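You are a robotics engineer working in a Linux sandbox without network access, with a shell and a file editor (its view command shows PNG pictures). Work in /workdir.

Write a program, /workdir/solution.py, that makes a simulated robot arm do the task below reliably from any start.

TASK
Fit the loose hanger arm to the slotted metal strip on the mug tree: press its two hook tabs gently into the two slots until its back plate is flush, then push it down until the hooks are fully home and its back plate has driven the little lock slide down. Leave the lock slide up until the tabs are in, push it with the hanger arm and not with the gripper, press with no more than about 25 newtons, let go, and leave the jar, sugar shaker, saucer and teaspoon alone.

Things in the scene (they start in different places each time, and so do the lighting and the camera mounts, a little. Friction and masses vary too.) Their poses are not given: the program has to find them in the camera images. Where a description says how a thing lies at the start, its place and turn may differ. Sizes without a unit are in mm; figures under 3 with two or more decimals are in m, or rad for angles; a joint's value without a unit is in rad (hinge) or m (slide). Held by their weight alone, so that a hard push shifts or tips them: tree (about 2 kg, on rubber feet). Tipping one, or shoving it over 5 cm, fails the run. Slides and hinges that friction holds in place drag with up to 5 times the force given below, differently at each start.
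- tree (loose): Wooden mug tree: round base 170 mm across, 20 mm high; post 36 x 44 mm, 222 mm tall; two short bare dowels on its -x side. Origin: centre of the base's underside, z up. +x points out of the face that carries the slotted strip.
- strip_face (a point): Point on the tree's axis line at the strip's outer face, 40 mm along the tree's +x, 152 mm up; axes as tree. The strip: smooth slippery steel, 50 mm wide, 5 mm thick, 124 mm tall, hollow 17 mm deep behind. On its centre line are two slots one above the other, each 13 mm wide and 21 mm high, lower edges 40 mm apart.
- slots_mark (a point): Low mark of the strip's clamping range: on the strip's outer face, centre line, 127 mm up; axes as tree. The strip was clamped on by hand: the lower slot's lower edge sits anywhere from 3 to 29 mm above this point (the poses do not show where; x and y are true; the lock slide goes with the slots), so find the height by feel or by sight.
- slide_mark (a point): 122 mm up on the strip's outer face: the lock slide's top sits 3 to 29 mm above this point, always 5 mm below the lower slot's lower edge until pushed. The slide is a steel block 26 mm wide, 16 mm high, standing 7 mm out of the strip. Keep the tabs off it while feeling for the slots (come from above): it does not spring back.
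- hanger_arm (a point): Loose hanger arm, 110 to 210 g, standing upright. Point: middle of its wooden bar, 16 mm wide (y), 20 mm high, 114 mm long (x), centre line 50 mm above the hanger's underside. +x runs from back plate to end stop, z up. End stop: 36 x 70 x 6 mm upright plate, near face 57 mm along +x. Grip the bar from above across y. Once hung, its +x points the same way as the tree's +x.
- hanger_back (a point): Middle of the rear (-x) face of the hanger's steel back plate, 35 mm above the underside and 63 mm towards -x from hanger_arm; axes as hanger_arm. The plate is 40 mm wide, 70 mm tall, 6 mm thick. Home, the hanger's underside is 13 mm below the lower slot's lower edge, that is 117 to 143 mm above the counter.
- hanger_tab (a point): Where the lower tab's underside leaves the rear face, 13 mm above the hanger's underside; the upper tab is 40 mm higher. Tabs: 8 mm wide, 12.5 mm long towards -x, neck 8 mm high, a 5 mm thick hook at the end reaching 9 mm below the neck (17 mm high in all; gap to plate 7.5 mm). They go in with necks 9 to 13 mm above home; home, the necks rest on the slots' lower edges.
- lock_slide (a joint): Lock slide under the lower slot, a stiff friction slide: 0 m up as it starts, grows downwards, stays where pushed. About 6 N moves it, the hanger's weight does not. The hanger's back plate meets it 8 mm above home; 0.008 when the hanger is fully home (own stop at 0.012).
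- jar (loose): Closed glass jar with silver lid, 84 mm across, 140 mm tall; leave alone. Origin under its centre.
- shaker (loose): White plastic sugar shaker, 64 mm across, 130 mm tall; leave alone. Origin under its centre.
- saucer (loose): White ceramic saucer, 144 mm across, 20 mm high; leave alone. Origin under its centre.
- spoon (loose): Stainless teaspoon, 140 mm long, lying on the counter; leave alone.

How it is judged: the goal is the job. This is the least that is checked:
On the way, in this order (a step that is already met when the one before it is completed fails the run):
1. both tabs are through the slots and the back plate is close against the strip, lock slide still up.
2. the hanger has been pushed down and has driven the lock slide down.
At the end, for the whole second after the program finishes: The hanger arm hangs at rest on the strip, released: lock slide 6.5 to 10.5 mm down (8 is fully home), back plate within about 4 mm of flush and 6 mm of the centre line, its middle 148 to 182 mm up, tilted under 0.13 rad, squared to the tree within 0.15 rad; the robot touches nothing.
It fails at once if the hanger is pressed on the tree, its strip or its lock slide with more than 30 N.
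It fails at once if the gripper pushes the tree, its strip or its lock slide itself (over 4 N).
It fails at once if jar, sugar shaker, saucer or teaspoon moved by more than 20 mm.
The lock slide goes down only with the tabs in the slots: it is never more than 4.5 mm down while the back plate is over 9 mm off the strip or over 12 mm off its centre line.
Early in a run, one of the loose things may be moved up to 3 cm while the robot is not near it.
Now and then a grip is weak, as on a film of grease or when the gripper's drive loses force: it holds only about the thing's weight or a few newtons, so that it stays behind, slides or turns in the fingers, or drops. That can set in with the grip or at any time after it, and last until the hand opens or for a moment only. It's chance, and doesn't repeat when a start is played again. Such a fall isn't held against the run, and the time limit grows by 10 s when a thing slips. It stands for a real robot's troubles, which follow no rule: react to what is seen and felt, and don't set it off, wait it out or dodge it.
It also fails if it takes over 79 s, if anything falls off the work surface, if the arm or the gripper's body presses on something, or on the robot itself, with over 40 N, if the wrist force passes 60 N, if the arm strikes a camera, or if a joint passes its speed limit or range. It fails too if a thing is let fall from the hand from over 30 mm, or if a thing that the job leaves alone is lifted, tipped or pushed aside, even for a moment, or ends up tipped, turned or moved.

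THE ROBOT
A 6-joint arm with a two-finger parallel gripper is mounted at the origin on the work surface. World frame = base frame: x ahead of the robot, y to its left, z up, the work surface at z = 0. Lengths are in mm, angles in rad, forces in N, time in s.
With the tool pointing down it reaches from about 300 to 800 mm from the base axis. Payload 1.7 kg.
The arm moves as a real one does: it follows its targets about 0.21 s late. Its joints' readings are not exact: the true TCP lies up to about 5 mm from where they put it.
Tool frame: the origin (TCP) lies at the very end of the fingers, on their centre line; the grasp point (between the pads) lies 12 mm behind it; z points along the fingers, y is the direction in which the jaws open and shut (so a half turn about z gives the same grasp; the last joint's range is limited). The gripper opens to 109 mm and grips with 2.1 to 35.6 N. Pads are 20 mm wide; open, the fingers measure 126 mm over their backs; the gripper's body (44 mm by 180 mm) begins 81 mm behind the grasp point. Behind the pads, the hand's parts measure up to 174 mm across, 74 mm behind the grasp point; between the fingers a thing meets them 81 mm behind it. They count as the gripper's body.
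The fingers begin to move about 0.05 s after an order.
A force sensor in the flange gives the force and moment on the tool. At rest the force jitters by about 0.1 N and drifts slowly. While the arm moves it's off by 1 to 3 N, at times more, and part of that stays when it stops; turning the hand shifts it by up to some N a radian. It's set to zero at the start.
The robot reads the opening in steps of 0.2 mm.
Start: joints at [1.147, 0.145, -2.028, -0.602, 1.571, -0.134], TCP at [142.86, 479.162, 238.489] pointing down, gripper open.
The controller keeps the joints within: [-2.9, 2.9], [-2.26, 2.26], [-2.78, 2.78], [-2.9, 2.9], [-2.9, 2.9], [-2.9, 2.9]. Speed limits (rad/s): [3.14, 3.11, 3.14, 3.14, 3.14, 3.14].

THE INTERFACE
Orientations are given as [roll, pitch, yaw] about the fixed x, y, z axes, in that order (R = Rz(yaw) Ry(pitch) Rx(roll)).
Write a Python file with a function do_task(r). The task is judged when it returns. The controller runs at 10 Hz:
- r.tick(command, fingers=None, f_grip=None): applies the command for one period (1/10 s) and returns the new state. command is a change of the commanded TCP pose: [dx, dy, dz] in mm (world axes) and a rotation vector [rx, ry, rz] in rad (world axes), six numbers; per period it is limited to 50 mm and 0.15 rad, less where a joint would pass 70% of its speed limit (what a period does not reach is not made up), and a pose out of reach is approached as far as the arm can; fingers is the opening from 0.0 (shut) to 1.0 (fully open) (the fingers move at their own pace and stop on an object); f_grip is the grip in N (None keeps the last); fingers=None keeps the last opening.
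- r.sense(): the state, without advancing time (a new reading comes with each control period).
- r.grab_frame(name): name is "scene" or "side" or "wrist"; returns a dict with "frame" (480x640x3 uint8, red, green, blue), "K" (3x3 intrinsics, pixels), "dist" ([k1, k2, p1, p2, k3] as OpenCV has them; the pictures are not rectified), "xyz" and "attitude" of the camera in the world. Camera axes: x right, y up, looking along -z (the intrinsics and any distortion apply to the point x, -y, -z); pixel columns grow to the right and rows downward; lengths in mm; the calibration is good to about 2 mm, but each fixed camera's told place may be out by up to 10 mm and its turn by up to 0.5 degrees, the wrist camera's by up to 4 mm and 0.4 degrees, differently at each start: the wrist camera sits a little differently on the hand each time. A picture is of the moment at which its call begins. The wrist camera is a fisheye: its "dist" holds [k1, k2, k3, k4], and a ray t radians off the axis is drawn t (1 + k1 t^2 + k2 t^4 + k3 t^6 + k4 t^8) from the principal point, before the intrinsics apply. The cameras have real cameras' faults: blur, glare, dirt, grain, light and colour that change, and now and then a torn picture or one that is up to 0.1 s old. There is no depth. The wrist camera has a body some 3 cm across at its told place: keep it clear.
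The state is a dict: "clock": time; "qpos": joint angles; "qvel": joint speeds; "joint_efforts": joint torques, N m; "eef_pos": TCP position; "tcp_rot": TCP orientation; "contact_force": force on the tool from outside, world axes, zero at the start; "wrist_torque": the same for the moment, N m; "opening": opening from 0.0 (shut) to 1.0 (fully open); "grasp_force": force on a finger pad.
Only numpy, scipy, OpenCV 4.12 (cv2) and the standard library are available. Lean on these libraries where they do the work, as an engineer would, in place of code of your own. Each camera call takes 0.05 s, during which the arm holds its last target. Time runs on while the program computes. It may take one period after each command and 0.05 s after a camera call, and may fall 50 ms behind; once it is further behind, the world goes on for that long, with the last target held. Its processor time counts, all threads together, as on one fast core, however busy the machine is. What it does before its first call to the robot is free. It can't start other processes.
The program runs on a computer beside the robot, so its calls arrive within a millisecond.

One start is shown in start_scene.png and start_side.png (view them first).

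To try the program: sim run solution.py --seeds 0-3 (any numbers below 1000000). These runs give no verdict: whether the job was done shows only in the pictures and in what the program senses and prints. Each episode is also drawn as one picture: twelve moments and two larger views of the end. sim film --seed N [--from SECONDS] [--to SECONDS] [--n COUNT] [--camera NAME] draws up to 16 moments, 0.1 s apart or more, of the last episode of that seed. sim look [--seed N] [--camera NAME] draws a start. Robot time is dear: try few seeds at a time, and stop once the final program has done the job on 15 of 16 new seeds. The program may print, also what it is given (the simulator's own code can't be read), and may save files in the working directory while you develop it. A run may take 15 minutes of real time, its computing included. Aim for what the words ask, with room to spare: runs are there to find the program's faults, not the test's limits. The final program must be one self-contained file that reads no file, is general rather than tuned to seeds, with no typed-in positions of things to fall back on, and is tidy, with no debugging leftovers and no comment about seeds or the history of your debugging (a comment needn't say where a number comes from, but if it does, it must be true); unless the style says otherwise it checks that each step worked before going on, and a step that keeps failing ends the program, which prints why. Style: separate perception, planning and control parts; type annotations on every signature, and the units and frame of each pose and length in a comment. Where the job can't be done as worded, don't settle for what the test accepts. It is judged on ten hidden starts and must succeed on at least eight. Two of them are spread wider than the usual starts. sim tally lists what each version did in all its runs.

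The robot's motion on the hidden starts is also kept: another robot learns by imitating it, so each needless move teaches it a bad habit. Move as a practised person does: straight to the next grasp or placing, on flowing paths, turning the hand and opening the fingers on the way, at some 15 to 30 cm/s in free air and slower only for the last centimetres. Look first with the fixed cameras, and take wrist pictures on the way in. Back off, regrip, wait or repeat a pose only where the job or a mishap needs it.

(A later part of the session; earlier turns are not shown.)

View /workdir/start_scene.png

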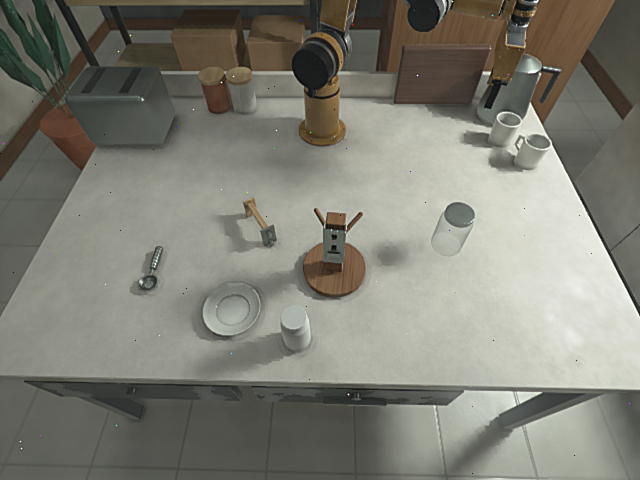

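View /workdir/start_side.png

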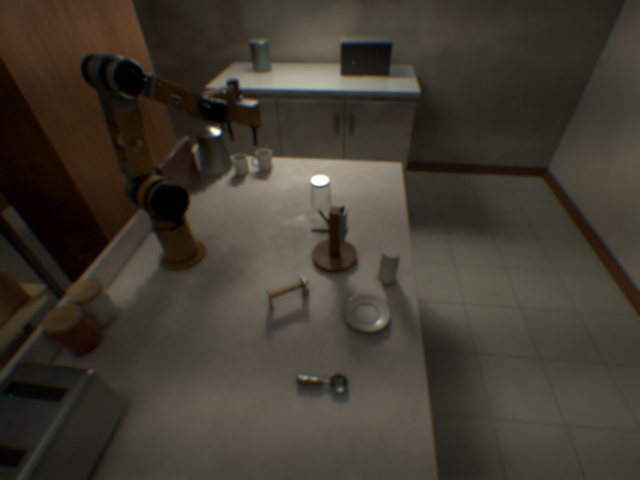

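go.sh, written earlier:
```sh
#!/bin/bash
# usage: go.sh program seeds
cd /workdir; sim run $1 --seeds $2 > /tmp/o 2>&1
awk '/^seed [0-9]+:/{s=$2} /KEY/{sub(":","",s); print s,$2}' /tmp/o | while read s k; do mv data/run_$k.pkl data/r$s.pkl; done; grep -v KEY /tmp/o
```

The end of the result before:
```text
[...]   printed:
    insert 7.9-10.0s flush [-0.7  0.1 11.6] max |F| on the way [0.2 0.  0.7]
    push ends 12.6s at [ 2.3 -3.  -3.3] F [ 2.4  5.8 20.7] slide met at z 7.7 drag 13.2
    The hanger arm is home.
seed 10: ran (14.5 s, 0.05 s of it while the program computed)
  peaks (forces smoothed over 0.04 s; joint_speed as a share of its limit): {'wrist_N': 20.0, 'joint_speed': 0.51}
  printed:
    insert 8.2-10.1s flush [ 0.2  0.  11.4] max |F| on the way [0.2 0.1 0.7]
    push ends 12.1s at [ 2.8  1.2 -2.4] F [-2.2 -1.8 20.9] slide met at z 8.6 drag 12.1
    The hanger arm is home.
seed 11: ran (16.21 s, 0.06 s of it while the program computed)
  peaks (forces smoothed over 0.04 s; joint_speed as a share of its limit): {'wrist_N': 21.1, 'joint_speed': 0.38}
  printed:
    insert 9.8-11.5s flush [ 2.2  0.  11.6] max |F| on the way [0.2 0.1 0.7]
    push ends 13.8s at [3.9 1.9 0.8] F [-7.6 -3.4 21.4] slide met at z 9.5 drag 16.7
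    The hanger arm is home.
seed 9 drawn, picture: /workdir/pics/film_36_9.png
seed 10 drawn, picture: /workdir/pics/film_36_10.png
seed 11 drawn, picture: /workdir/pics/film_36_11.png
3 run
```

```bash
cd /workdir; wc solution.py; sed -n 1,420p solution.py
```

```bash
cd /workdir; sed -n 421,1200p solution.py
```

```bash
cd /workdir; cat dev/wrap.py dev/go.sh dev/touch.py dev/fits.py; sim tally | tail -50; ls pics | tail
```

```text
 1011  6306 51178 solution.py
"""Hang the loose hanger arm on the mug tree's slotted strip.

Lengths are in mm, angles in rad, forces in N and times in s. A pose is a 4x4 matrix that takes
points from a thing's own frame to the world (robot base) frame, unless its comment says otherwise.
"""
from __future__ import annotations

import itertools
from dataclasses import dataclass
from typing import Any, Callable, Sequence

import cv2
import numpy as np
from scipy.linalg import block_diag
from scipy.spatial.transform import Rotation

cv2.setNumThreads(1)
Array = np.ndarray
Span = tuple[float, float]


class TaskFailed(Exception):
    """A step kept failing; the message says which and why."""


class Mishap(Exception):
    """A step went wrong in a way that a fresh grasp may cure."""


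# ======================================================================================
# Geometry
# ======================================================================================

def pose(xyz: Sequence[float] = (0, 0, 0), rpy: Sequence[float] = (0, 0, 0)) -> Array:
    """Pose from a position (mm) and roll, pitch and yaw about the fixed axes (rad)."""
    matrix = np.eye(4)
    matrix[:3, :3] = Rotation.from_euler("xyz", rpy).as_matrix()
    matrix[:3, 3] = xyz
    return matrix


def twist(step: Array) -> Array:
    """Pose from a shift (mm) followed by a rotation vector (rad)."""
    matrix = np.eye(4)
    matrix[:3, :3] = cv2.Rodrigues(np.array(step[3:6], float))[0]
    matrix[:3, 3] = step[:3]
    return matrix


def inverse(frame: Array) -> Array:
    return np.linalg.inv(frame)


def apply(frame: Array, points: Any) -> Array:
    """Points (mm) taken from a pose's own frame to its parent frame."""
    return np.asarray(points, float) @ frame[:3, :3].T + frame[:3, 3]


def yaw_of(frame: Array) -> float:
    return float(np.arctan2(frame[1, 0], frame[0, 0]))


def wrap(angle: float) -> float:
    return (angle + np.pi) % (2 * np.pi) - np.pi


def limit(vector: Array, size: float) -> Array:
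    """The vector, shortened to the given size if it is longer."""
    return vector * min(1.0, size / max(np.linalg.norm(vector), 1e-9))


# ======================================================================================
# Models of the things
# ======================================================================================

NOTHING, WOOD, STEEL, HOLLOW, HAND = range(5)

STRIP_FACE = 40.0             # mm along the tree's x
SLOT_RANGE = (130.0, 156.0)   # mm up the tree: where the lower slot's lower edge may be
PLATE_BACK = -63.0            # mm along the hanger's x: rear face of the back plate
TAB_LENGTH = 12.5             # mm behind the back plate
NECK = -37.0                  # mm along the hanger's z: underside of the lower tab's neck
BAR_HEIGHT = 50.0             # mm from the hanger's underside to its origin
BAR_WIDTH = 16.0              # mm along the hanger's y
FULL_OPENING = 109.0          # mm between the pads
REACH = (300.0, 800.0)        # mm from the base axis, with the tool pointing down


@dataclass(frozen=True)
class Part:
    """A box, or the upright cylinder within it; spans in mm in its body's frame."""
    x: Span
    y: Span
    z: Span
    material: int
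    round: bool = False
    on_strip: bool = False    # goes up and down with the clamped strip


@dataclass(frozen=True)
class Body:
    frame: Array              # pose in the world, mm
    parts: Sequence[Part]


def tree_parts(slot: float) -> list[Part]:
    """The tree, with the lower slot's lower edge `slot` mm up its z."""
    def strip(x: Span, y: Span, z: Span = (-53, 71), material: int = STEEL) -> Part:
        return Part(x, y, (slot + z[0], slot + z[1]), material, on_strip=True)

    face, centre = (35, 40), (-6.5, 6.5)
    return [
        Part((-84.5, 84.5), (-84.5, 84.5), (2, 20), WOOD, round=True),
        Part((-18, 18), (-22, 22), (20, 222), WOOD),
        strip(face, (-25, -6.5)), strip(face, (6.5, 25)),
        strip(face, centre, (-53, 0)), strip(face, centre, (21, 40)), strip(face, centre, (61, 71)),
        strip((18, 35), (-25, -21)), strip((18, 35), (21, 25)),
        strip((18, 34.9), (-21, 21), (-52, 64), HOLLOW),
        strip((40, 47), (-13, 13), (-21, -5)),
    ]


HANGER_PARTS = [
    Part((-57, 57), (-8, 8), (-10, 10), WOOD),
    Part((57, 63), (-18, 18), (-50, 20), WOOD),
    Part((-63, -57), (-20, 20), (-50, 20), STEEL),
    Part((-75.5, -63), (-4, 4), (-46, -29), STEEL),
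    Part((-75.5, -63), (-4, 4), (-6, 11), STEEL),
]


def hand_parts(gap: float) -> list[Part]:
    """What of the hand hides things from the cameras (tool frame), with the pads `gap` mm apart."""
    parts = [Part((-22, 22), (-92, 92), (-165, -93), HAND), Part((-45, 45), (-45, 45), (-330, -165), HAND)]
    for depth, thickness, z in ((10, 9, (-30, 1)), (9, 15, (-86, -30)), (17, 36, (-93, -86))):
        inner, outer = gap / 2, gap / 2 + thickness
        parts += [Part((-depth, depth), y, z, HAND) for y in ((inner, outer), (-outer, -inner))]
    return parts


def cast(origin: Array, rays: Array, bodies: Sequence[Body]) -> tuple[Array, Array]:
    """Distance (mm) to, and material of, the first part that each unit ray (world frame) meets."""
    depth = np.full(len(rays), np.inf, np.float32)
    material = np.full(len(rays), NOTHING, np.uint8)
    for body in bodies:
        start = apply(inverse(body.frame), origin).astype(np.float32)
        along = (body.frame[:3, :3].T @ rays.T).astype(np.float32)
        along[np.abs(along) < 1e-7] = 1e-7
        for part in body.parts:
            bounds = np.array([part.x, part.y, part.z], np.float32) - start[:, None]
            first, second = bounds[:, :1] / along, bounds[:, 1:] / along
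            enter, leave = np.minimum(first, second).max(0), np.maximum(first, second).min(0)
            if part.round:
                flat = along[0] ** 2 + along[1] ** 2
                middle = -(start[:2] @ along[:2]) / flat
                half = np.sqrt(np.maximum(middle ** 2 - (start[:2] @ start[:2] - part.x[1] ** 2) / flat, 0))
                enter, leave = np.maximum(enter, middle - half), np.minimum(leave, middle + half)
            hit = (enter < leave) & (enter > 0) & (enter < depth)
            depth[hit], material[hit] = enter[hit], part.material
    return depth, material


def outline(parts: Sequence[Part], spacing: float = 5.0) -> tuple[Array, Array, Array]:
    """Points `spacing` mm apart on the parts' edges (body frame), their tangents, and which are on the strip."""
    samples = []
    for part in parts:
        if part.round:
            radius = part.x[1]
            for angle, z in itertools.product(np.arange(0, 2 * np.pi, 2 * spacing / radius), part.z):
                cos, sin = np.cos(angle), np.sin(angle)
                samples.append((radius * cos, radius * sin, z, -sin, cos, 0, False))
        elif part.material != HOLLOW:
            for axis, tangent in enumerate(np.eye(3)):
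                stops = [part.x, part.y, part.z]
                count = max(1, round(np.ptp(stops[axis]) / spacing))
                stops[axis] = np.linspace(*stops[axis], 2 * count + 1)[1::2]
                samples += [(*point, *tangent, part.on_strip) for point in itertools.product(*stops)]
    table = np.array(samples, float)
    return table[:, :3], table[:, 3:6], table[:, 6] > 0


# ======================================================================================
# Perception
# ======================================================================================

class View:
    """One picture, its lens, and where the hand was when it was taken."""

    def __init__(self, name: str, shot: dict[str, Any], tool: Array, gap: float, velocity: Array) -> None:
        self.name = name
        self.matrix, self.dist = np.asarray(shot["K"], float), np.asarray(shot["dist"], float)
        self.told = pose(shot["xyz"], shot["attitude"]) @ np.diag([1.0, -1.0, -1.0, 1.0])  # OpenCV axes
        self.tool = tool                                                                  # TCP pose
        self.gap = gap
        self.velocity = velocity                                                          # TCP, mm/s, world
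        image = cv2.GaussianBlur(shot["frame"].astype(np.float32), (0, 0), 0.7)
        counter = image[120:270:5, 200:440:5]
        balance = np.median((counter[..., 0] + 1) / (counter[..., 2] + 1))
        self.red, self.blue = image[..., 0].copy(), image[..., 2] * balance
        self.warm = self.red - self.blue   # zero on the counter, in shadow or not

    def project(self, local: Array) -> Array:
        """Pixels of points given in the camera's frame (mm)."""
        radius = np.hypot(local[..., 0], local[..., 1]) + 1e-9
        if self.name == "wrist":
            off_axis, terms = np.arctan2(radius, local[..., 2]), self.dist[3::-1]
        else:
            off_axis, terms = radius / local[..., 2], self.dist[[4, 1, 0]]
        drawn = off_axis * np.polyval([*terms, 1.0], off_axis ** 2)
        return local[..., :2] * (drawn / radius)[..., None] * np.diag(self.matrix)[:2] + self.matrix[:2, 2]

    def rays(self, camera: Array, pixels: Array) -> Array:
        """Unit rays (world frame) through pixels, for the given camera pose."""
        undistort = cv2.fisheye.undistortPoints if self.name == "wrist" else cv2.undistortPoints
        flat = undistort(np.array(pixels, float).reshape(-1, 1, 2), self.matrix, self.dist).reshape(-1, 2)
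        rays = np.c_[flat, np.ones(len(flat))] @ camera[:3, :3].T
        return rays / np.linalg.norm(rays, axis=1, keepdims=True)

    def on_plane(self, camera: Array, pixel: Array, height: float) -> Array:
        """The world point (mm) at the given height that a pixel shows."""
        ray = self.rays(camera, pixel)[0]
        return camera[:3, 3] + ray * (height - camera[2, 3]) / ray[2]

    def woodness(self) -> Array:
        """Per pixel, from 0 (grey or white) to 1 (the colour of wood)."""
        return np.clip((np.log((self.red + 8) / (self.blue + 8)) - 0.10) / 0.20, 0, 1)


def pixel_grid(corner: Array, cells: Array, pitch: int) -> Array:
    """Centres (pixels) of `cells` (columns, rows) squares, each `pitch` pixels wide, row by row."""
    return np.mgrid[:cells[1], :cells[0]][::-1].reshape(2, -1).T * pitch + corner + (pitch - 1) / 2


def hidden_by(view: View, camera: Array, bodies: Sequence[Body], corner: Array, size: Array, step: int) -> Array:
    """Mask, of `size` (columns, rows) cells `step` pixels wide, of what the bodies cover, with a margin."""
    cells = size // 2 + 1
    material = cast(camera[:3, 3], view.rays(camera, pixel_grid(corner, cells, 2 * step)), bodies)[1]
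    covered = cv2.dilate(material.reshape(cells[::-1]), np.ones((3, 3))) != NOTHING
    return covered.repeat(2, 0).repeat(2, 1)[:size[1], :size[0]]


def wood_patches(view: View, camera: Array, others: Sequence[Body]) -> list[Array]:
    """World points (mm, at the bar's height) of the wood-coloured patches within reach, largest first."""
    wood = cv2.resize(view.woodness(), None, fx=0.5, fy=0.5, interpolation=cv2.INTER_AREA) > 0.5
    wood &= ~hidden_by(view, camera, others, np.zeros(2), np.array(wood.shape[::-1]), 2)
    _, _, stats, centres = cv2.connectedComponentsWithStats(wood.astype(np.uint8), connectivity=4)
    areas = stats[:, cv2.CC_STAT_AREA]
    points = [view.on_plane(camera, 2 * centres[i], BAR_HEIGHT) for i in np.argsort(-areas) if i > 0 and areas[i] > 10]
    return [point for point in points if point[0] > 200 and REACH[0] - 50 < np.hypot(*point[:2]) < REACH[1] + 50]


def match(view: View, camera: Array, guesses: Sequence[Array], parts: Sequence[Part],
          others: Sequence[Body], reach: float) -> list[tuple[float, Array]]:
    """Slide each guessed pose up to `reach` mm at its own height until its wood covers the picture's.

    Returns scores (1 is perfect) with the moved poses, best first. What `others` hide does not count.
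    """
    to_camera = inverse(camera)
    corners = [point for part in parts for point in itertools.product(part.x, part.y, part.z)]
    pixels = np.concatenate([view.project(apply(to_camera @ frame, corners)) for frame in guesses])
    pixels = np.clip(pixels, 0, view.warm.shape[::-1])
    step = max(1, round(np.ptp(pixels, axis=0).max() / 70))
    distance = np.linalg.norm(guesses[0][:3, 3] - camera[:3, 3])
    margin = int(reach * view.matrix[0, 0] / distance / step) + 1
    corner = np.floor(pixels.min(0)) - 3 * step
    size = (np.ptp(pixels, axis=0) / step).astype(int) + 7
    outer, area = corner - margin * step, size + 2 * margin
    wood = cv2.warpAffine(view.woodness() - 0.5, np.c_[np.eye(2), -outer], tuple(area * step))
    wood = cv2.resize(wood, tuple(area), interpolation=cv2.INTER_AREA)
    wood[hidden_by(view, camera, others, outer, area, step)] = 0

    rays = view.rays(camera, pixel_grid(corner, size, step))
    results = []
    for frame in guesses:
        material = cast(camera[:3, 3], rays, [Body(frame, parts)])[1].reshape(size[::-1])
        inside = (material == WOOD).astype(np.float32)
        around = np.maximum(cv2.dilate(inside, np.ones((5, 5))), material == STEEL) - inside
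        template = inside / max(inside.sum(), 1) - around / max(around.sum(), 1)
        _, score, _, where = cv2.minMaxLoc(cv2.matchTemplate(wood, template.astype(np.float32), cv2.TM_CCORR))
        pixel = view.project(apply(to_camera, frame[:3, 3])) + (np.array(where) - margin) * step
        moved = frame.copy()
        moved[:3, 3] = view.on_plane(camera, pixel, frame[2, 3])
        results.append((score, moved))
    return sorted(results, key=lambda result: -result[0])


def turned(frame: Array, angles: Sequence[float]) -> list[Array]:
    """The pose turned on the spot about the vertical by each angle."""
    return [pose(frame[:3, 3], (0, 0, angle)) @ pose(-frame[:3, 3]) @ frame for angle in angles]


@dataclass
class Edges:
    """Points on a body's visible edges between two materials."""
    points: Array             # mm, body frame
    on_strip: Array
    normals: Array            # unit, in the picture, pointing out of `inner`
    inner: Array              # WOOD where one side is wood, else the darker side's material
    outer: Array              # the other side's material


def visible_edges(view: View, camera: Array, body: Body, others: Sequence[Body]) -> Edges | None:
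    """The body's edges that the view shows with a clear 2 pixels on either side."""
    points, tangents, on_strip = outline(body.parts)
    to_camera = inverse(camera) @ body.frame
    local = apply(to_camera, points)
    distance = np.linalg.norm(local, axis=1)
    pixels = view.project(local)
    along = view.project(apply(to_camera, points + tangents)) - pixels
    length = np.linalg.norm(along, axis=1)
    normals = along[:, ::-1] * (1, -1) / np.maximum(length, 1e-6)[:, None]

    def probe(index: Array, offset: float) -> list[Array]:
        sides = pixels[index, None] + normals[index, None] * [[-offset], [offset]]
        return [found.reshape(-1, 2) for found in cast(camera[:3, 3], view.rays(camera, sides), [body, *others])]

    keep = np.flatnonzero((length * distance > 0.3 * view.matrix[0, 0]) & (local[:, 2] > 0.3 * distance))
    if len(keep) == 0:
        return None
    depth, material = probe(keep, 0.1)
    wood, hollow = (material == WOOD).any(1), (material == HOLLOW).any(1)
    seen = (depth.max(1) > distance[keep] - 3) & (material[:, 0] != material[:, 1])
    seen &= material.max(1) != HAND
    # A slot's walls are lit or dark by chance, and loose steel merges with its shadow.
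    seen &= np.where(hollow, ~wood & (points[keep, 0] == STRIP_FACE), wood | on_strip[keep])
    inner = np.where(wood, WOOD, np.where(hollow, HOLLOW, STEEL))
    keep, material, inner = keep[seen], material[seen], inner[seen]
    if len(keep) == 0:
        return None
    clear = (probe(keep, 2.0)[1] == material).all(1)
    keep, material, inner = keep[clear], material[clear], inner[clear]
    outward = normals[keep] * np.where(material[:, 0] == inner, 1, -1)[:, None]
    return Edges(points[keep], on_strip[keep], outward, inner, material.sum(1) - inner) if len(keep) >= 15 else None


def measure_edges(view: View, edges: Edges, pixels: Array, reach: float) -> tuple[Array, Array]:
    """How far (pixels) along each normal the picture's edge lies, and how clear it is (0 to 1)."""
    steps = np.arange(-reach - 1, reach + 1.01, 0.5)
    spots = (pixels[:, None] + edges.normals[:, None] * steps[:, None]).astype(np.float32)
    warm, blue = (cv2.remap(channel, spots, None, cv2.INTER_LINEAR, borderMode=cv2.BORDER_REPLICATE)
                  for channel in (view.warm, view.blue))
    profile = np.where((edges.inner == WOOD)[:, None], -warm, blue)
    slope = profile[:, 2:] - profile[:, :-2]
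    middle, steps = slope[:, 1:-1], steps[2:-2]
    peaks = (middle >= slope[:, :-2]) & (middle > slope[:, 2:]) & (middle > 0)
    best = (peaks * middle * np.exp(-0.5 * (steps / reach) ** 2)).argmax(1)
    rows = np.arange(len(pixels))
    before, top, after = (slope[rows, best + k] for k in range(3))
    offset = steps[best] + 0.25 * (before - after) / np.minimum(before - 2 * top + after, -1e-6)
    found = peaks[rows, best]
    return np.where(found, offset, 0), found * top ** 2 / (top ** 2 + 5.0 ** 2)


class Tracker:
    """Kalman filter over the poses of the things and the errors of the cameras and the arm.

    The tree's pose is in the world; the hanger's is in the world, or in the tool frame while it is held.
    A camera's pose is relative to its told pose. The arm's is the true TCP relative to the told one, in
    world axes. The errors are twists (mm, rad) in each pose's own axes, then the slot height's (mm).
    """
    SPREAD = {"scene": (8, 8, 8, 0.006, 0.006, 0.006), "side": (20, 20, 20, 0.01, 0.01, 0.01),
              "wrist": (3, 3, 3, 0.004, 0.004, 0.004), "arm": (3, 3, 2.5, 0.008, 0.008, 0.015),
              "tree": (0, 0, 0.2, 0.001, 0.001, 0), "hanger": (0, 0, 0.2, 0.001, 0.001, 0)}
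    INDEX = {name: np.arange(6) + 6 * place for place, name in enumerate(SPREAD)}
    SLOT = 6 * len(SPREAD)
    EDGE_NOISE = {"scene": 0.6, "side": 2.0, "wrist": 1.5}   # pixels
    PICTURE_AGE = 0.03        # s, spread
    GOOD_MATCH = 0.3

    def __init__(self) -> None:
        self.frames = {name: np.eye(4) for name in self.SPREAD}
        self.slot = float(np.mean(SLOT_RANGE))
        self.cov = np.diag(np.square([*itertools.chain(*self.SPREAD.values()), 8.0]))
        self.known: set[str] = set()
        self.held = False

    def true_tool(self, tool: Array) -> Array:
        """Where the TCP is when the joints put it at `tool`."""
        return pose(tool[:3, 3]) @ self.frames["arm"] @ pose(-tool[:3, 3]) @ tool

    def camera(self, view: View) -> Array:
        mount = view.told @ self.frames[view.name]
        return self.true_tool(view.tool) @ inverse(view.tool) @ mount if view.name == "wrist" else mount

    def body(self, name: str, tool: Array) -> Body:
        if name == "tree":
            return Body(self.frames[name], tree_parts(self.slot))
        return Body(self.true_tool(tool) @ self.frames[name] if self.held else self.frames[name], HANGER_PARTS)

    def others(self, name: str, view: View) -> list[Body]:
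        hand = Body(self.true_tool(view.tool), hand_parts(view.gap))
        return [hand] + [self.body(other, view.tool) for other in self.known - {name}]

    def doubt(self, tool: Array) -> float:
        """Spread (mm) of the held hanger's position relative to the tree."""
        relative = np.zeros((3, len(self.cov)))
        relative[:, self.INDEX["arm"][:3]] = np.eye(3)
        relative[:, self.INDEX["hanger"][:3]] = self.body("hanger", tool).frame[:3, :3]
        relative[:, self.INDEX["tree"][:3]] = -self.frames["tree"][:3, :3]
        return float(np.sqrt(np.trace(relative @ self.cov @ relative.T)))

    def loosen(self, name: str, spread: Sequence[float] = (20, 20, 0, 0, 0, 0.2)) -> None:
        """Allow for a move of about `spread` (mm, rad, own axes); by default, a shift on the counter."""
        self.cov[self.INDEX[name], self.INDEX[name]] += np.square(spread)

    def take(self, tool: Array) -> None:
        """The fingers have closed on the bar, which centres and squares it between them."""
        seen = inverse(self.true_tool(tool)) @ self.frames["hanger"]
        self.frames["hanger"] = pose((seen[0, 3], 0, seen[2, 3]), (np.pi, 0, 0))
        self.held = True
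        hanger, arm = self.INDEX["hanger"], self.INDEX["arm"]
        change = np.eye(len(self.cov))
        change[np.ix_(hanger[:3], arm[:3])] = -(tool @ self.frames["hanger"])[:3, :3].T
        change[hanger[[1, 3, 5]]] = 0
        self.cov = change @ self.cov @ change.T
        self.loosen("hanger", (3, 0.2, 0.3, 0.002, 0.004, 0.002))

    def let_go(self, tool: Array) -> None:
        """The hanger has left the hand; its pose is only a guess until it is seen again."""
        self.frames["hanger"] = self.body("hanger", tool).frame
```

```text
        self.held = False
        self.known.discard("hanger")
        self.cov[self.INDEX["hanger"], :] = self.cov[:, self.INDEX["hanger"]] = 0
        self.loosen("hanger", self.SPREAD["hanger"])

    def fit(self, view: View, name: str, hint: Array | None = None) -> bool:
        """Update from a thing's edges in a view, starting from the pose `hint`; False if they are not there."""
        camera, body = self.camera(view), self.body(name, view.tool)
        start = body.frame if hint is None else hint
        edges = visible_edges(view, camera, Body(start, body.parts), self.others(name, view))
        if edges is None:
            return False
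        # The arm's error shows when just one of the camera and the thing rides on the hand.
        riding = int(name == "hanger" and self.held) - int(view.name == "wrist")
        pivot = view.tool[:3, 3]
        kinds = np.array([(edges.inner == WOOD) & (edges.outer == outer) for outer in (NOTHING, STEEL)])

        def drawn(error: Array) -> Array:
            mount, moved, arm, (slot,), shift, swell = np.split(error, (6, 12, 18, 19, 22))
            world = apply(body.frame @ twist(moved), edges.points + np.outer(edges.on_strip, (0, 0, slot)))
            world = apply(twist(riding * arm), world - pivot) + pivot + shift
            pixels = view.project(apply(inverse(camera @ twist(mount)), world))
            return pixels + edges.normals * (swell @ kinds)[:, None]

        # The last errors hold for this picture alone: a shift (mm, world), most of it along the hand's
        # motion, and how much too wide (pixels) wood is drawn against the counter and against steel.
        index = np.r_[self.INDEX[view.name], self.INDEX[name], self.INDEX["arm"], self.SLOT]
        drift = self.PICTURE_AGE * view.velocity * riding
        prior = block_diag(self.cov[np.ix_(index, index)], 0.4 ** 2 * np.eye(3) + np.outer(drift, drift), 1.0, 0.25)
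        information = np.linalg.inv(prior)

        base = drawn(np.zeros(len(prior)))
        jacobian = 1e4 * np.stack([((drawn(d) - base) * edges.normals).sum(1) for d in 1e-4 * np.eye(len(prior))], 1)
        hinted = ((view.project(apply(inverse(camera) @ start, edges.points)) - base) * edges.normals).sum(1)
        error = np.linalg.solve(information + jacobian.T @ jacobian / 4, jacobian.T @ hinted / 4)
        for reach in (5.0, 3.0, 2.0):
            offset, clarity = measure_edges(view, edges, drawn(error), reach)
            change = np.zeros(len(prior))
            for softness in (1.0, 0.5, 0.25, 0.25):
                residual = offset - jacobian @ change
                weight = clarity / (1 + (residual / (softness * reach)) ** 2) ** 1.5 / self.EDGE_NOISE[view.name] ** 2
                evidence = information + (jacobian.T * weight) @ jacobian
                change = np.linalg.solve(evidence, jacobian.T @ (weight * offset) - information @ error)
            error += change
        share = np.mean((clarity > 0.3) & (np.abs(residual) < 1.0))
        surprise = np.sqrt(error @ information @ error)
        if share < 0.55 or surprise > 5.0:
            return False

        shared = slice(len(index))
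        gain = self.cov[:, index] @ information[shared, shared]
        self.cov += gain @ (np.linalg.inv(evidence) - prior)[shared, shared] @ gain.T
        self.cov = (self.cov + self.cov.T) / 2
        update = gain @ error[shared]
        self.frames = {key: frame @ twist(update[self.INDEX[key]]) for key, frame in self.frames.items()}
        self.slot += update[self.SLOT]
        return True

    def follow(self, view: View, name: str, reach: float = 45.0) -> bool:
        """Refine a thing's pose from a view that shows it within `reach` mm of where it should be."""
        body = self.body(name, view.tool)
        score, frame = match(view, self.camera(view), [body.frame], body.parts, self.others(name, view), reach)[0]
        return self.fit(view, name, frame if score > self.GOOD_MATCH else None)

    def acquire(self, view: View, name: str, guesses: Sequence[Array], reach: float) -> bool:
        """Start a thing on the counter afresh, within `reach` mm of one of the guessed poses."""
        camera, parts, others = self.camera(view), self.body(name, view.tool).parts, self.others(name, view)
        rough = match(view, camera, guesses, parts, others, reach)
        reversed_ = [each for each in rough if np.abs(each[1] - rough[0][1])[:3, :3].max() > 1]
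        score, frame = max((match(view, camera, turned(each[1], np.linspace(-0.14, 0.14, 5)), parts, others, 6)[0]
                            for each in rough[:1] + reversed_[:1]), key=lambda result: result[0])
        if score < self.GOOD_MATCH:
            return False
        before = self.frames[name], self.cov.copy()
        self.frames[name] = frame
        self.loosen(name)
        if self.fit(view, name):
            self.known.add(name)
            return True
        self.frames[name], self.cov = before
        return False

    def keep_up(self, view: View, name: str) -> bool:
        """Follow a thing on the counter, even if it has been moved."""
        return self.follow(view, name) or self.acquire(view, name, turned(self.frames[name], (-0.25, 0, 0.25)), 50)

    def find(self, view: View, name: str) -> bool:
        """Look for a thing standing anywhere on the counter."""
        for point in wood_patches(view, self.camera(view), self.others(name, view))[:4]:
            if name == "tree":
                found = self.acquire(view, name, turned(pose(point * (1, 1, 0)), np.arange(-1.5, 1.6, 0.25)), 70)
            else:
                found = self.acquire(view, name, turned(pose(point), np.arange(24) * np.pi / 12), 35)
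            if found:
                return True
        return False

    def slipped(self, view: View) -> bool:
        """Whether a wrist view shows that the held hanger has turned or slid in the fingers."""
        frame = self.body("hanger", view.tool).frame
        camera, others = self.camera(view), self.others("hanger", view)
        guesses = [frame @ pose(rpy=(0, pitch, 0)) for pitch in (-1.1, -0.7, -0.35, 0.35, 0.7, 1.1)]
        guesses += [frame @ pose((along, 0, 0)) for along in (-24, -12, 12, 24)]
        in_place, moved = (match(view, camera, each, HANGER_PARTS, others, 2)[0][0] for each in ([frame], guesses))
        return moved > in_place + 0.04


# ======================================================================================
# Planning
# ======================================================================================

GRIP = (-12.0, 0.0, -9.0)     # TCP, mm, hanger frame: near the centre of mass, so a weak grip does not swing it
GRIP_FORCE = 35.0             # N
OPEN_GAP = 50.0               # mm between the pads, round the bar
WRIST_LIMIT = 2.86            # rad, last joint
SHOULDER_OFFSET = 66.8        # mm from the arm's plane to the TCP
ENTRY = 11.5                  # mm above home at which the necks go in
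HOVER_HEIGHT = 180.0          # mm, TCP: the empty hand clears the jar and the shaker
CARRY_HEIGHT = 215.0          # mm, TCP: the held hanger clears them
TREE_HEIGHT = 260.0           # mm, TCP: the empty hand clears the tree
UP = np.array([0.0, 0.0, 1.0])


@dataclass
class Waypoint:
    xyz: Array                # TCP as the joints tell it, mm, world
    yaw: float                # of the tool, pointing down; rad, world, not wrapped
    speed: float              # mm/s on the way to it
    blend: float = 0.0        # mm before it at which the path bends off to the next


def hand_pose(xyz: Any, yaw: float) -> Array:
    """TCP pose, pointing down."""
    return pose(xyz, (np.pi, 0, yaw))


def reachable_yaw(xyz: Array, yaw: float, near: float | None = None) -> float:
    """The tool yaw closest to `yaw` that the last joint allows at `xyz` (mm, world), on the same turn as `near`."""
    base = np.arctan2(xyz[1], xyz[0]) - np.arcsin(SHOULDER_OFFSET / np.hypot(xyz[0], xyz[1]))
    centre = base if near is None else near
    return float(np.clip(centre + wrap(yaw - centre), base - WRIST_LIMIT, base + WRIST_LIMIT))


def passing(start: Array, goal: Array, centre: Array) -> tuple[float, Array]:
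    """How far along a line (0 to 1) it is nearest to `centre`, and its level offset (mm, world) there."""
    line, origin = (goal - start) * (1, 1, 0), (start - centre) * (1, 1, 0)
    share = float(np.clip(-(origin @ line) / max(line @ line, 1.0), 0, 1))
    return share, origin + share * line


def detour(start: Waypoint, goal: Waypoint, centre: Array, radius: float) -> list[Waypoint]:
    """A waypoint that keeps the path `radius` mm from the upright through `centre`, if one is needed."""
    share, offset = passing(start.xyz, goal.xyz, centre)
    distance = np.linalg.norm(offset)
    if distance > radius or not 0.1 < share < 0.9:
        return []
    xyz = start.xyz + share * (goal.xyz - start.xyz) + offset * ((radius + 20) / distance - 1)
    return [Waypoint(xyz, start.yaw + share * (goal.yaw - start.yaw), goal.speed, 60)]


def grasp_pose(tracker: Tracker, near: float | None = None) -> tuple[Array, float]:
    """TCP position (mm, world) and yaw for the grasp, with the wrist camera over the end stop.

    Where the last joint cannot turn that far, the closing fingers turn the hanger the rest of the way.
    """
    xyz = apply(tracker.frames["hanger"], GRIP) - tracker.frames["arm"][:3, 3]
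    return xyz, reachable_yaw(xyz, yaw_of(tracker.frames["hanger"]), near)


def room_to_grasp(tracker: Tracker) -> bool:
    """Whether the hand and the wrist camera clear the tree's post and strip at the grasp."""
    xyz, yaw = grasp_pose(tracker)
    post = apply(inverse(hand_pose(xyz, yaw)) @ tracker.frames["tree"], (10, 0, 0))[:2]
    from_hand = np.linalg.norm(np.maximum(np.abs(post) - (22, 92), 0))
    return min(from_hand, np.linalg.norm(post - (73, 0)) - 20) > 45 and np.hypot(*xyz[:2]) < REACH[1]


def way_to_hanger(start: Waypoint, goal: Waypoint, tree: Array) -> list[Waypoint]:
    """Waypoints, if any are needed, that keep the empty hand within reach and over the tree."""
    way = detour(start, goal, np.zeros(3), REACH[0] + 30)
    last = way[-1] if way else start
    share, offset = passing(last.xyz, goal.xyz, tree)
    if np.linalg.norm(offset) < 130 and share > 0:
        share = min(0.85, share + 110 / np.linalg.norm(goal.xyz - last.xyz))
        way.append(Waypoint(last.xyz + share * (goal.xyz - last.xyz), last.yaw + share * (goal.yaw - last.yaw),
                            goal.speed, 50))
        for point in way:
            point.xyz[2] = TREE_HEIGHT
    return way


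def descent(xyz: Array, yaw: float, hover: float) -> list[Waypoint]:
    """Down onto the grasp at `xyz` (mm, world) from the height `hover` (mm)."""
    return [Waypoint(np.r_[xyz[:2], hover], yaw, 280, 45), Waypoint(xyz + 40 * UP, yaw, 180, 15), Waypoint(xyz, yaw, 90)]


def home_frame(tracker: Tracker) -> Array:
    """Level frame at the middle of the lower slot's lower edge: x out of the strip, z up."""
    tree = tracker.frames["tree"]
    return pose(apply(tree, (STRIP_FACE, 0, tracker.slot)), (0, 0, yaw_of(tree)))


def seat(tracker: Tracker, offset: Sequence[float]) -> tuple[Array, float]:
    """TCP position (mm, world) and yaw that put the held hanger's lower neck at `offset` (mm, home frame)."""
    home = home_frame(tracker)
    hanger = tracker.body("hanger", hand_pose((0, 0, 0), yaw_of(home))).frame
    return apply(home, offset) - apply(hanger, (PLATE_BACK, 0, NECK)), yaw_of(home)


def approach(tracker: Tracker, side: float) -> list[Waypoint]:
    """From the tree's `side` (+1: its +y) to the front of the slots.

    The last stretch is straight and nearly level: a joint that reverses sticks for a few mm.
    """
    return [Waypoint(*seat(tracker, (75, side * 45, ENTRY + 45)), 260, 30),
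            Waypoint(*seat(tracker, (54, 0, ENTRY + 15)), 130, 8),
            Waypoint(*seat(tracker, (TAB_LENGTH + 9, 0, ENTRY)), 45)]


# Where to feel for the slots if the tabs meet the strip: (y, z), mm, home frame.
SEARCH = [(y, ENTRY + z) for y, z in ((3.5, 0), (-3.5, 0), (-3.5, 3.5), (3.5, 3.5), (3.5, -3.5), (-3.5, -3.5),
                                      (-7, -1.5), (-7, 2), (-3, 7), (3, 7), (7, 2), (7, -1.5))]


# ======================================================================================
# Control
# ======================================================================================

class Arm:
    """Smooth moves of the hand, which always points down."""
    PERIOD = 0.1              # s
    ACCELERATION = 550.0      # mm/s^2
    TURN_RATE = 1.4           # rad/s
    TURN_ACCELERATION = 3.0   # rad/s^2

    def __init__(self, robot: Any) -> None:
        self.robot = robot
        self.state = robot.sense()
        self.velocity = np.zeros(3)                    # measured TCP velocity, mm/s, world
        self.sent = self.clock                         # when the last command went out
        self.xyz, self.yaw = self.measured()           # commanded TCP: mm and rad, world

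    @property
    def clock(self) -> float:
        return self.state["clock"]

    @property
    def tool(self) -> Array:
        return pose(self.state["eef_pos"], self.state["tcp_rot"])

    @property
    def gap(self) -> float:
        return self.state["opening"] * FULL_OPENING

    @property
    def empty(self) -> bool:
        return self.gap < BAR_WIDTH - 4

    @property
    def firm(self) -> bool:
        return self.state["grasp_force"] > GRIP_FORCE / 2

    def measured(self) -> tuple[Array, float]:
        """TCP position (mm, world) and yaw (not wrapped)."""
        return np.array(self.state["eef_pos"], float), float(self.state["qpos"][0] - self.state["qpos"][5])

    def here(self) -> Waypoint:
        return Waypoint(self.xyz.copy(), self.yaw, 0.0)

    def step(self, shift: Any = (0, 0, 0), turn: float = 0.0, gap: float | None = None) -> None:
        """One period: shift (mm, world) and turn the target, and set the gap (mm) between the pads."""
        before, self.sent = self.state, self.clock
        self.state = self.robot.tick([*shift, 0.0, 0.0, turn], None if gap is None else gap / FULL_OPENING, GRIP_FORCE)
        self.xyz, self.yaw = self.xyz + shift, self.yaw + turn
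        self.velocity = (self.state["eef_pos"] - before["eef_pos"]) / (self.clock - before["clock"])

    def until(self, done: Callable[[], bool], seconds: float, gap: float | None = None) -> bool:
        """Hold the target until a condition is met; False if it takes longer than `seconds`."""
        deadline = self.clock + seconds
        while not done() and self.clock < deadline:
            self.step(gap=gap)
        return done()

    def look(self, name: str) -> View:
        self.state = self.robot.sense()
        view = View(name, self.robot.grab_frame(name), self.tool, self.gap, self.velocity)
        self.state = self.robot.sense()
        return view

    def travel(self, route: Callable[[], list[Waypoint]], watch: Callable[[int], None] | None = None,
< truncated lines 291-293 >
...ros(3), 0.0
        while True:
            points = route()
            goal, to_go = points[leg], len(points) - 1 - leg
            ahead, turn = goal.xyz - self.xyz, goal.yaw - self.yaw
            distance, angle = max(float(np.linalg.norm(ahead)), 1e-6), max(abs(turn), 1e-6)
            if to_go and distance < max(goal.blend, self.PERIOD * np.linalg.norm(velocity)):
                leg += 1
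                continue
            if not to_go and distance < 3.5 and angle < 0.02:
                self.step(ahead, turn, gap)
                return
            span = float(np.clip(self.clock - self.sent, self.PERIOD, 1.5 * self.PERIOD))   # longer after a picture
            onward = min(goal.speed, points[leg + 1].speed) if to_go else end_speed
            speed = min(goal.speed, np.sqrt(onward ** 2 + 1.2 * self.ACCELERATION * (distance - goal.blend)),
                        distance / span, (distance - goal.blend / 2) * self.TURN_RATE / angle)
            rate = min(self.TURN_RATE, angle / span, np.sqrt(self.TURN_ACCELERATION * angle),
                       1.3 * angle * max(speed, 20) / max(distance - goal.blend, 1))
            velocity = velocity + limit(ahead / distance * speed - velocity, self.ACCELERATION * span)
            spin += np.clip(np.sign(turn) * rate - spin, -self.TURN_ACCELERATION * span, self.TURN_ACCELERATION * span)
            self.step(limit(velocity * span, 48.0), float(np.clip(spin * span, -0.148, 0.148)), gap)
            if watch:
                watch(to_go)


def give(force: Any, slack: float) -> Array:
    """Step (mm) that yields to the part of a force (N) beyond `slack`."""
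    return np.clip(0.2 * (force - np.clip(force, -slack, slack)), -0.6, 0.6)


class Touch:
    """Moves of the held hanger by feel. Places are its lower neck's (mm) and forces (N) are in the home frame."""
    SENSOR_HEIGHT = 0.24      # m above the tabs
    CONTACT = 1.0             # N
    PRESS_LIMIT = 22.0        # N

    def __init__(self, arm: Arm, tracker: Tracker) -> None:
        self.arm = arm
        self.axes = home_frame(tracker)[:3, :3]
        self.home = seat(tracker, (0, 0, 0))[0]                                   # TCP, mm, world
        self.lever = -(tracker.frames["hanger"][0, 3] + PLATE_BACK) / 1000        # m, TCP to back plate
        self.zero = arm.state["contact_force"], arm.state["wrist_torque"]

    @property
    def place(self) -> Array:
        return (self.arm.state["eef_pos"] - self.home) @ self.axes

    @property
    def target(self) -> Array:
        return (self.arm.xyz - self.home) @ self.axes

    @property
    def force(self) -> Array:
        """The level part comes from the moment, which is much steadier than the force reading."""
        lift = (self.arm.state["contact_force"] - self.zero[0])[2]
        moment = (self.arm.state["wrist_torque"] - self.zero[1]) @ self.axes
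        return np.r_[np.array([lift * self.lever - moment[1], moment[0]]) / self.SENSOR_HEIGHT, lift]

    def move(self, shift: Any, gap: float | None = None) -> None:
        self.arm.step(self.axes @ shift, gap=gap)
        if self.arm.empty:
            raise Mishap("the hanger dropped at the strip")

    def insert(self) -> None:
        """Put the tabs through the slots until the plate is flush, feeling for the slots if they are missed."""
        search = list(SEARCH)
        face, rubbing = None, False   # face: x at which the tabs' tips last met the strip
        deadline = self.arm.clock + 25
        while search and self.arm.clock < deadline:
            place, force = self.place, self.force
            flush = 0.0 if face is None else face - TAB_LENGTH
            if place[0] < flush - 6 or flush < -8:
                raise Mishap("the strip is not where the hanger should meet it")
            if force[0] > self.CONTACT and place[0] < flush + (TAB_LENGTH / 2 if face is None else 3.0):
                return
            if force[0] > self.CONTACT and (face is None or place[0] > face - 2.0):
                face, rubbing = place[0], True
                ahead = search[0] - place[1:]
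                if np.linalg.norm(ahead) < 1.0 or (force[2] > 3.0 and ahead[1] < -1.0):   # or on the lock slide
                    search.pop(0)
                self.move([np.clip(0.15 * (force[0] - 2.5), -0.3, 0.8), *limit(ahead, 0.6)])
                continue
            if rubbing:       # the tips have just dropped in: give up the lead that the joints' friction took
                aside, rubbing = 0.6 * (place - self.target)[1:], False
            elif face is None and place[0] > TAB_LENGTH + 3:
                aside = limit(0.25 * ((0, ENTRY) - place[1:]), 0.4)
            else:
                aside = [give(force[1], 0.8), give(force[2], 1.5)]
            near_contact = min(abs(self.target[0] - flush - x) for x in (TAB_LENGTH - 1, -1)) < 3.5
            self.move([-0.8 if near_contact or self.target[0] < flush else -1.6, *aside])
        raise Mishap("the tabs did not find the slots")

    def push_down(self, doubt: float) -> bool:
        """Push until the necks rest on the slots' edges, within `doubt` mm of home; False if the fingers slip."""
        drag = [6.0]          # N, of the lock slide
        self.move([0.5, 0, -2.0])
        for _ in range(60):
            place, force = self.place, self.force
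            stalled = self.arm.velocity[2] > -3.5
            if not stalled and force[2] > 4:
                drag.append(force[2])
            low = place[2] < doubt
            if np.linalg.norm(force) > self.PRESS_LIMIT or (low and stalled and force[2] > np.median(drag) + 4.5):
                if not low:
                    raise TaskFailed(f"the hanger sticks {place[2]:.0f} mm above home")
                return True
            if place[2] < -7:
                return False
            self.move([*give(force[:2], 3.0), -1.0 if force[2] < 13 else -0.6])
        raise TaskFailed("the hanger does not come to rest on the slots' edges")

    def grip_again(self) -> None:
        """With the hanger resting on the lock slide, open the fingers a little and take a fresh grip."""
        self.move([0, 0, 8.0 - self.target[2]], gap=BAR_WIDTH + 8)
        self.arm.until(lambda: self.place[2] > 6, 1.0)
        if not self.arm.until(lambda: self.arm.firm and self.arm.gap < BAR_WIDTH + 2, 1.5, gap=0.0) and self.arm.empty:
            raise Mishap("the hanger fell off the strip")


# ======================================================================================
# The job
# ======================================================================================

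class Job:
    ATTEMPTS = 4

    def __init__(self, robot: Any) -> None:
        self.arm, self.tracker = Arm(robot), Tracker()
        self.picked_at = self.arm.here()
        self.looked = 0.0     # s, time of the last picture taken on the move

    def run(self) -> None:
        self.locate("tree")
        for _ in range(self.ATTEMPTS):
            try:
                self.pick()
                self.carry()
                self.hang()
                return
            except Mishap as mishap:
                print(f"{self.arm.clock:.1f} s: {mishap}")
                self.recover()
        raise TaskFailed(f"{self.ATTEMPTS} grasps all went wrong")

    def due(self, interval: float) -> bool:
        """True once every `interval` seconds."""
        if self.arm.clock < self.looked + interval:
            return False
        self.looked = self.arm.clock
        return True

    def locate(self, name: str, cameras: Sequence[str] = ("scene", "side")) -> None:
        if not any(self.tracker.find(self.arm.look(camera), name) for camera in 2 * list(cameras)):
            raise TaskFailed(f"no camera shows the {name} standing on the counter")

    def pick(self) -> None:
        """Go to the hanger, following it with the wrist camera on the way in, and grip its bar."""
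        arm, tracker = self.arm, self.tracker
        if "hanger" not in tracker.known:
            self.locate("hanger")
        tracker.loosen("hanger")
        if not room_to_grasp(tracker):
            raise TaskFailed("there is no room for the hand at the hanger")
        xyz, yaw = grasp_pose(tracker)
        above = np.linalg.norm((xyz - arm.xyz)[:2]) < 30 and abs(yaw - arm.yaw) < 0.5
        hover = min(arm.xyz[2], HOVER_HEIGHT) if above else HOVER_HEIGHT
        way = way_to_hanger(arm.here(), descent(xyz, yaw, hover)[0], tracker.frames["tree"][:3, 3])
        seen = above

        def watch(to_go: int) -> None:
            nonlocal seen
            offset = arm.state["eef_pos"] - grasp_pose(tracker)[0]
            if np.linalg.norm(offset[:2]) < 70 and offset[2] > 25 and self.due(0.2):
                seen = tracker.keep_up(arm.look("wrist"), "hanger") or seen
            if to_go == 0 and not seen:
                raise Mishap("the wrist camera does not show the hanger")

        arm.travel(lambda: way + descent(*grasp_pose(tracker, yaw), hover), watch, OPEN_GAP)
        if not arm.until(lambda: np.linalg.norm(arm.state["eef_pos"] - arm.xyz) < 8, 1.0):
            arm.xyz, arm.yaw = arm.measured()
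            raise Mishap("the hand did not reach the hanger")
        arm.until(lambda: arm.empty or (arm.firm and arm.gap < BAR_WIDTH + 0.6), 1.2, gap=0.0)
        if not (arm.firm and abs(arm.gap - BAR_WIDTH) < 0.6):
            raise Mishap("the fingers have no firm, square grip on the bar")
        tracker.take(arm.tool)
        tracker.follow(arm.look("wrist"), "hanger", 8)
        self.picked_at = arm.here()

    def carry(self) -> None:
        """Bring the hanger to the slots, measuring it against the tree on the way in."""
        arm, tracker = self.arm, self.tracker
        tree = tracker.frames["tree"]
        side = np.sign(apply(inverse(tree), arm.xyz)[1])
        lift = Waypoint(np.r_[arm.xyz[:2], CARRY_HEIGHT], arm.yaw, 220, 50)
        way = [lift] + detour(lift, approach(tracker, side)[0], tree[:3, 3], 175)
        tracker.loosen("tree", (15, 15, 0, 0, 0, 0.1))
        tracker.loosen("arm", (6, 6, 0.5, 0.002, 0.002, 0.003))
        cameras, tree_seen = itertools.cycle(("scene", "wrist", "scene")), False

        def measure(camera: str) -> None:
            view = arm.look(camera)
            if camera == "wrist":
                tracker.follow(view, "tree")
                if tracker.slipped(view):
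                    raise Mishap("the hanger has slipped in the fingers")
            tracker.follow(view, "hanger", 8 if camera == "wrist" else 30)

        def watch(to_go: int) -> None:
            nonlocal tree_seen
            if not arm.firm:
                raise Mishap("the hanger slipped out of the fingers" if arm.empty else "the grip has gone weak")
            xyz, yaw = arm.measured()
            goal = approach(tracker, side)[-1]
            if not tree_seen and xyz[2] > 120:
                tree_seen = tracker.keep_up(arm.look("scene"), "tree") or to_go < 2
            elif to_go < 3 and np.linalg.norm(xyz - goal.xyz) < 170 and abs(yaw - goal.yaw) < 0.5:
                measure(next(cameras))
            if to_go == 0:
                for camera in ("wrist", "scene", "side") * 3:
                    if tracker.doubt(arm.tool) < 3.0:
                        return
                    measure(camera)
                raise Mishap("the cameras cannot place the hanger against the strip")

        arm.travel(lambda: way + approach(tracker, side), watch, end_speed=20)

    def hang(self) -> None:
        """Insert the tabs, push the hanger home, let go, and see that it hangs."""
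        arm, tracker = self.arm, self.tracker
        touch = Touch(arm, tracker)
        touch.insert()
        for attempt in range(self.ATTEMPTS):
            if touch.push_down(doubt=3.5 if attempt == 0 else 9.0):
                break
            print(f"{arm.clock:.1f} s: the fingers slid down the bar")
            touch.grip_again()
        else:
            raise TaskFailed("the fingers keep sliding down the bar")

        hung = hand_pose(touch.home + touch.axes @ (touch.place * (1, 1, 0)), arm.yaw)
        touch.move([0, 0, touch.place[2] - touch.target[2]], gap=OPEN_GAP)
        arm.until(lambda: arm.gap > BAR_WIDTH + 8, 1.0)
        tracker.let_go(hung)
        clear = Waypoint(arm.xyz + 70 * UP, arm.yaw, 160)
        arm.travel(lambda: [clear])
        tracker.loosen("hanger", (3, 2, 3, 0.02, 0.05, 0.03))
        if not any(tracker.follow(arm.look(camera), "hanger", 8) for camera in ("wrist", "scene", "side") * 2):
            raise TaskFailed("the hanger was pushed home, but no camera shows it hanging")

    def recover(self) -> None:
        """Set the hanger down if it is still held, and find it again with the hand open above it."""
        arm, tracker = self.arm, self.tracker
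        if tracker.held and not arm.empty:
            self.set_down()
        if tracker.held:
            tracker.let_go(arm.tool)
        tracker.known.discard("hanger")
        arm.until(lambda: arm.gap > OPEN_GAP - 10, 1.0, OPEN_GAP)
        above = Waypoint(np.r_[arm.xyz[:2], max(arm.xyz[2], 130)], arm.yaw, 200)
        arm.travel(lambda: [above])
        self.locate("hanger", ("wrist", "scene", "side"))

    def set_down(self) -> None:
        """Take the hanger back to where it stood, and lower it until it meets the counter."""
        arm, spot = self.arm, self.picked_at
        way = []
        if np.linalg.norm((arm.xyz - spot.xyz)[:2]) > 20:
            home = home_frame(self.tracker)
            out = max(0.0, seat(self.tracker, (30, 0, 0))[0] @ home[:3, 0] - arm.xyz @ home[:3, 0])
            at_strip = np.linalg.norm(arm.xyz - seat(self.tracker, (0, 0, ENTRY))[0]) < 40
            if at_strip:
                way.append(Waypoint(arm.xyz + out * home[:3, 0], arm.yaw, 40, 4))
            way.append(Waypoint(np.r_[(way[-1].xyz if way else arm.xyz)[:2], CARRY_HEIGHT], arm.yaw, 150, 20))
            over = Waypoint(np.r_[spot.xyz[:2], CARRY_HEIGHT], spot.yaw, 220, 25)
            way += detour(way[-1], over, self.tracker.frames["tree"][:3, 3], 175) + [over]
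        way.append(Waypoint(np.r_[spot.xyz[:2], min(arm.xyz[2], spot.xyz[2] + 35)], spot.yaw, 160))

        def watch(_: int) -> None:
            if arm.empty:
                raise Mishap("the hanger dropped on the way back")

        try:
            arm.travel(lambda: way, watch, end_speed=30)
        except Mishap as mishap:
            print(f"{arm.clock:.1f} s: {mishap}")
            return
        zero = arm.state["contact_force"][2]
        while arm.xyz[2] > spot.xyz[2] + 0.1 and not arm.empty and arm.state["contact_force"][2] < zero + 12:
            arm.step(-UP * min(3.0, arm.xyz[2] - spot.xyz[2]))
        arm.until(lambda: arm.velocity[2] > -10, 0.5)


def do_task(r: Any) -> None:
    """Hang the hanger arm on the mug tree; print why if that cannot be done."""
    try:
        Job(r).run()
        print("The hanger arm is home.")
    except TaskFailed as reason:
        print(f"Stopped: {reason}.")
```

```text
"""Development wrapper: runs solution.py and records states, frames, fits and touch steps."""
import sys, pickle, numpy as np, time
sys.path.insert(0,'/workdir'); sys.dont_write_bytecode=True
import solution as S
np.set_printoptions(precision=1,suppress=True,linewidth=200)
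class Rec:
    def __init__(s,r): s.r=r; s.log=[]; s.frames=[]; s.fits=[]; s.touch=[]; s.hook=None
    def sense(s): return s.r.sense()
    def tick(s,c,fingers=None,f_grip=None):
        if s.hook: fingers,f_grip=s.hook(s,fingers,f_grip)
        st=s.r.tick(c,fingers,f_grip); s.log.append((list(c),fingers,st)); return st
    def grab_frame(s,n):
        st=s.r.sense(); f=s.r.grab_frame(n); s.frames.append((n,f,st)); return f
def run(r,fn=None,hook=None):
    R=Rec(r); R.hook=hook; fit=S.Tracker.fit; me=S.measure_edges; last={}
    def me2(view,edges,pixels,reach):
        o,c=me(view,edges,pixels,reach); last.update(pix=pixels,res=o,normals=edges.normals,weight=c,inner=edges.inner,share=float(np.mean((c>.3)&(abs(o)<1)))); return o,c
    S.measure_edges=me2
    def f2(self,view,name,*a,**k):
        last.clear(); out=fit(self,view,name,*a,**k)
        R.fits.append((len(R.frames)-1,name,out,dict(last),{k:v.copy() for k,v in self.frames.items()},self.slot,self.doubt(view.tool),self.held)); return out
    S.Tracker.fit=f2
    mv=S.Touch.move; ph=['in']
    def mv2(self,*a,**k):
        try: mv(self,*a,**k)
        finally: R.touch.append((ph[0],self.arm.clock,self.target,self.place,self.force,(self.arm.state['contact_force']-self.zero[0])@self.axes,self.arm.state['grasp_force'])); R.home=(self.home,self.axes)
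    S.Touch.move=mv2
    pd=S.Touch.push_down
    def pd2(self,*a,**k):
        I=[t for t in R.touch if t[0]=='in']; F=np.array([t[4] for t in I]); P=np.array([t[3] for t in I]); mid=P[:,0]>P[-1,0]+2
        print(f'insert {I[0][1]:.1f}-{I[-1][1]:.1f}s flush',self.place,'max |F| on the way',np.abs(F[mid]).max(0) if mid.any() else None)
        ph[0]='push'; n=len(R.touch)
        try: return pd(self,*a,**k)
        finally:
            T=R.touch[n:]; c=[t for t in T if t[4][2]>4]
            print(f'push ends {self.arm.clock:.1f}s at',self.place,'F',T[-1][5],'slide met at z',c[0][3][2].round(1) if c else None,'drag',np.median([t[4][2] for t in c]).round(1) if c else None)
    S.Touch.push_down=pd2
    try:
        (fn or S.do_task)(R)
    finally:
        key=int(R.frames[0][1]['xyz'][0]*100)
        for n in ('wrist','scene','side'): R.grab_frame(n)
        pickle.dump((R.log,R.frames,R.fits,R.touch),open(f'/workdir/data/run_{key}.pkl','wb')); print('KEY',key)
def do_task(r): run(r)
#!/bin/bash
# usage: go.sh program seeds
cd /workdir; sim run $1 --seeds $2 > /tmp/o 2>&1
awk '/^seed [0-9]+:/{s=$2} /KEY/{sub(":","",s); print s,$2}' /tmp/o | while read s k; do mv data/run_$k.pkl data/r$s.pkl; [ -f data/gt_$k.pkl ] && mv data/gt_$k.pkl data/g$s.pkl; done; grep -v KEY /tmp/o
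import sys,pickle,numpy as np
np.set_printoptions(precision=1,suppress=True,linewidth=220,floatmode='fixed')
for t in pickle.load(open(f'/workdir/data/r{sys.argv[1]}.pkl','rb'))[3]:
    if len(sys.argv)<3 or t[0]==sys.argv[2]: print(t[0],f'{t[1]:.1f}',*t[2:6],round(t[6]))
import sys,pickle,numpy as np,cv2,types
sys.path.insert(0,'/workdir'); sys.dont_write_bytecode=True; import solution as S
from perc import overlay
from scipy.spatial.transform import Rotation as Rot
np.set_printoptions(precision=1,suppress=True,linewidth=220)
log,fr,fits,touch=pickle.load(open(f'/workdir/data/r{sys.argv[1]}.pkl','rb'))
rpy=lambda f:Rot.from_matrix(f[:3,:3]).as_euler('xyz',degrees=True)
by={}
for i,name,out,d,F,h,db,held in fits:
    n,f,st=fr[i]
    print(i,f"{st['clock']:.2f} {n:5s} {name:6s} z={st['eef_pos'][2]:.0f} n={len(d.get('res',[]))} sh={d.get('share',0):.2f} {'ok' if out else '--'}",F[name][:3,3],rpy(F[name]),f"h={h:.1f} doubt={db:.1f}",'cam',F['wrist'][:3,3],'arm',F['arm'][:3,3],rpy(F['arm']))
    by.setdefault(i,[]).append(d)
ims=[]
sel=[int(a) for a in sys.argv[2:]] or list(by)
for i in sel:
    ds=by.get(i,[]); v=types.SimpleNamespace(raw=fr[i][1]['frame'])
    im=overlay(v,ds,150,320) if any(ds) else overlay(v,[],300,320,np.array([320,240]))
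    cv2.putText(im,str(i),(3,15),0,.6,(0,0,255)); ims.append(im)
c=5
while len(ims)%c: ims.append(ims[0]*0)
cv2.imwrite('/tmp/z.png',np.vstack([np.hstack(ims[i:i+c]) for i in range(0,len(ims),c)]))
version 1, dev/cap.py: 4 runs, on seeds 0-3; peak wrist force 0 N, highest fall 0 mm, largest shift of a thing to be left alone 0 mm
version 2, dev/cap.py: 16 runs, on seeds 0-15; peak wrist force 0 N, highest fall 0 mm, largest shift of a thing to be left alone 0 mm
version 3, dev/ex1.py: 1 runs, on seeds 1; peak wrist force 2 N, highest fall 0 mm, largest shift of a thing to be left alone 0 mm
version 4, dev/wrap.py: 1 runs, on seeds 1; peak wrist force 24 N, highest fall 0 mm, largest shift of a thing to be left alone 0 mm
version 5, dev/ex2.py: 1 runs, on seeds 0; peak wrist force 5 N, highest fall 0 mm, largest shift of a thing to be left alone 0 mm
version 6, dev/gt.py: 10 runs, on seeds 2-11; peak wrist force 22 N, highest fall 0 mm, largest shift of a thing to be left alone 0 mm
version 7, dev/wrap.py: 3 runs, on seeds 9-11; peak wrist force 21 N, highest fall 0 mm, largest shift of a thing to be left alone 0 mm
The program as it stands hasn't run.
film_33_8.png
film_33_9.png
film_36_10.png
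film_36_11.png
film_36_9.png
look_1.png
look_2.png
look_3.png
look_4.png
look_5.png
```

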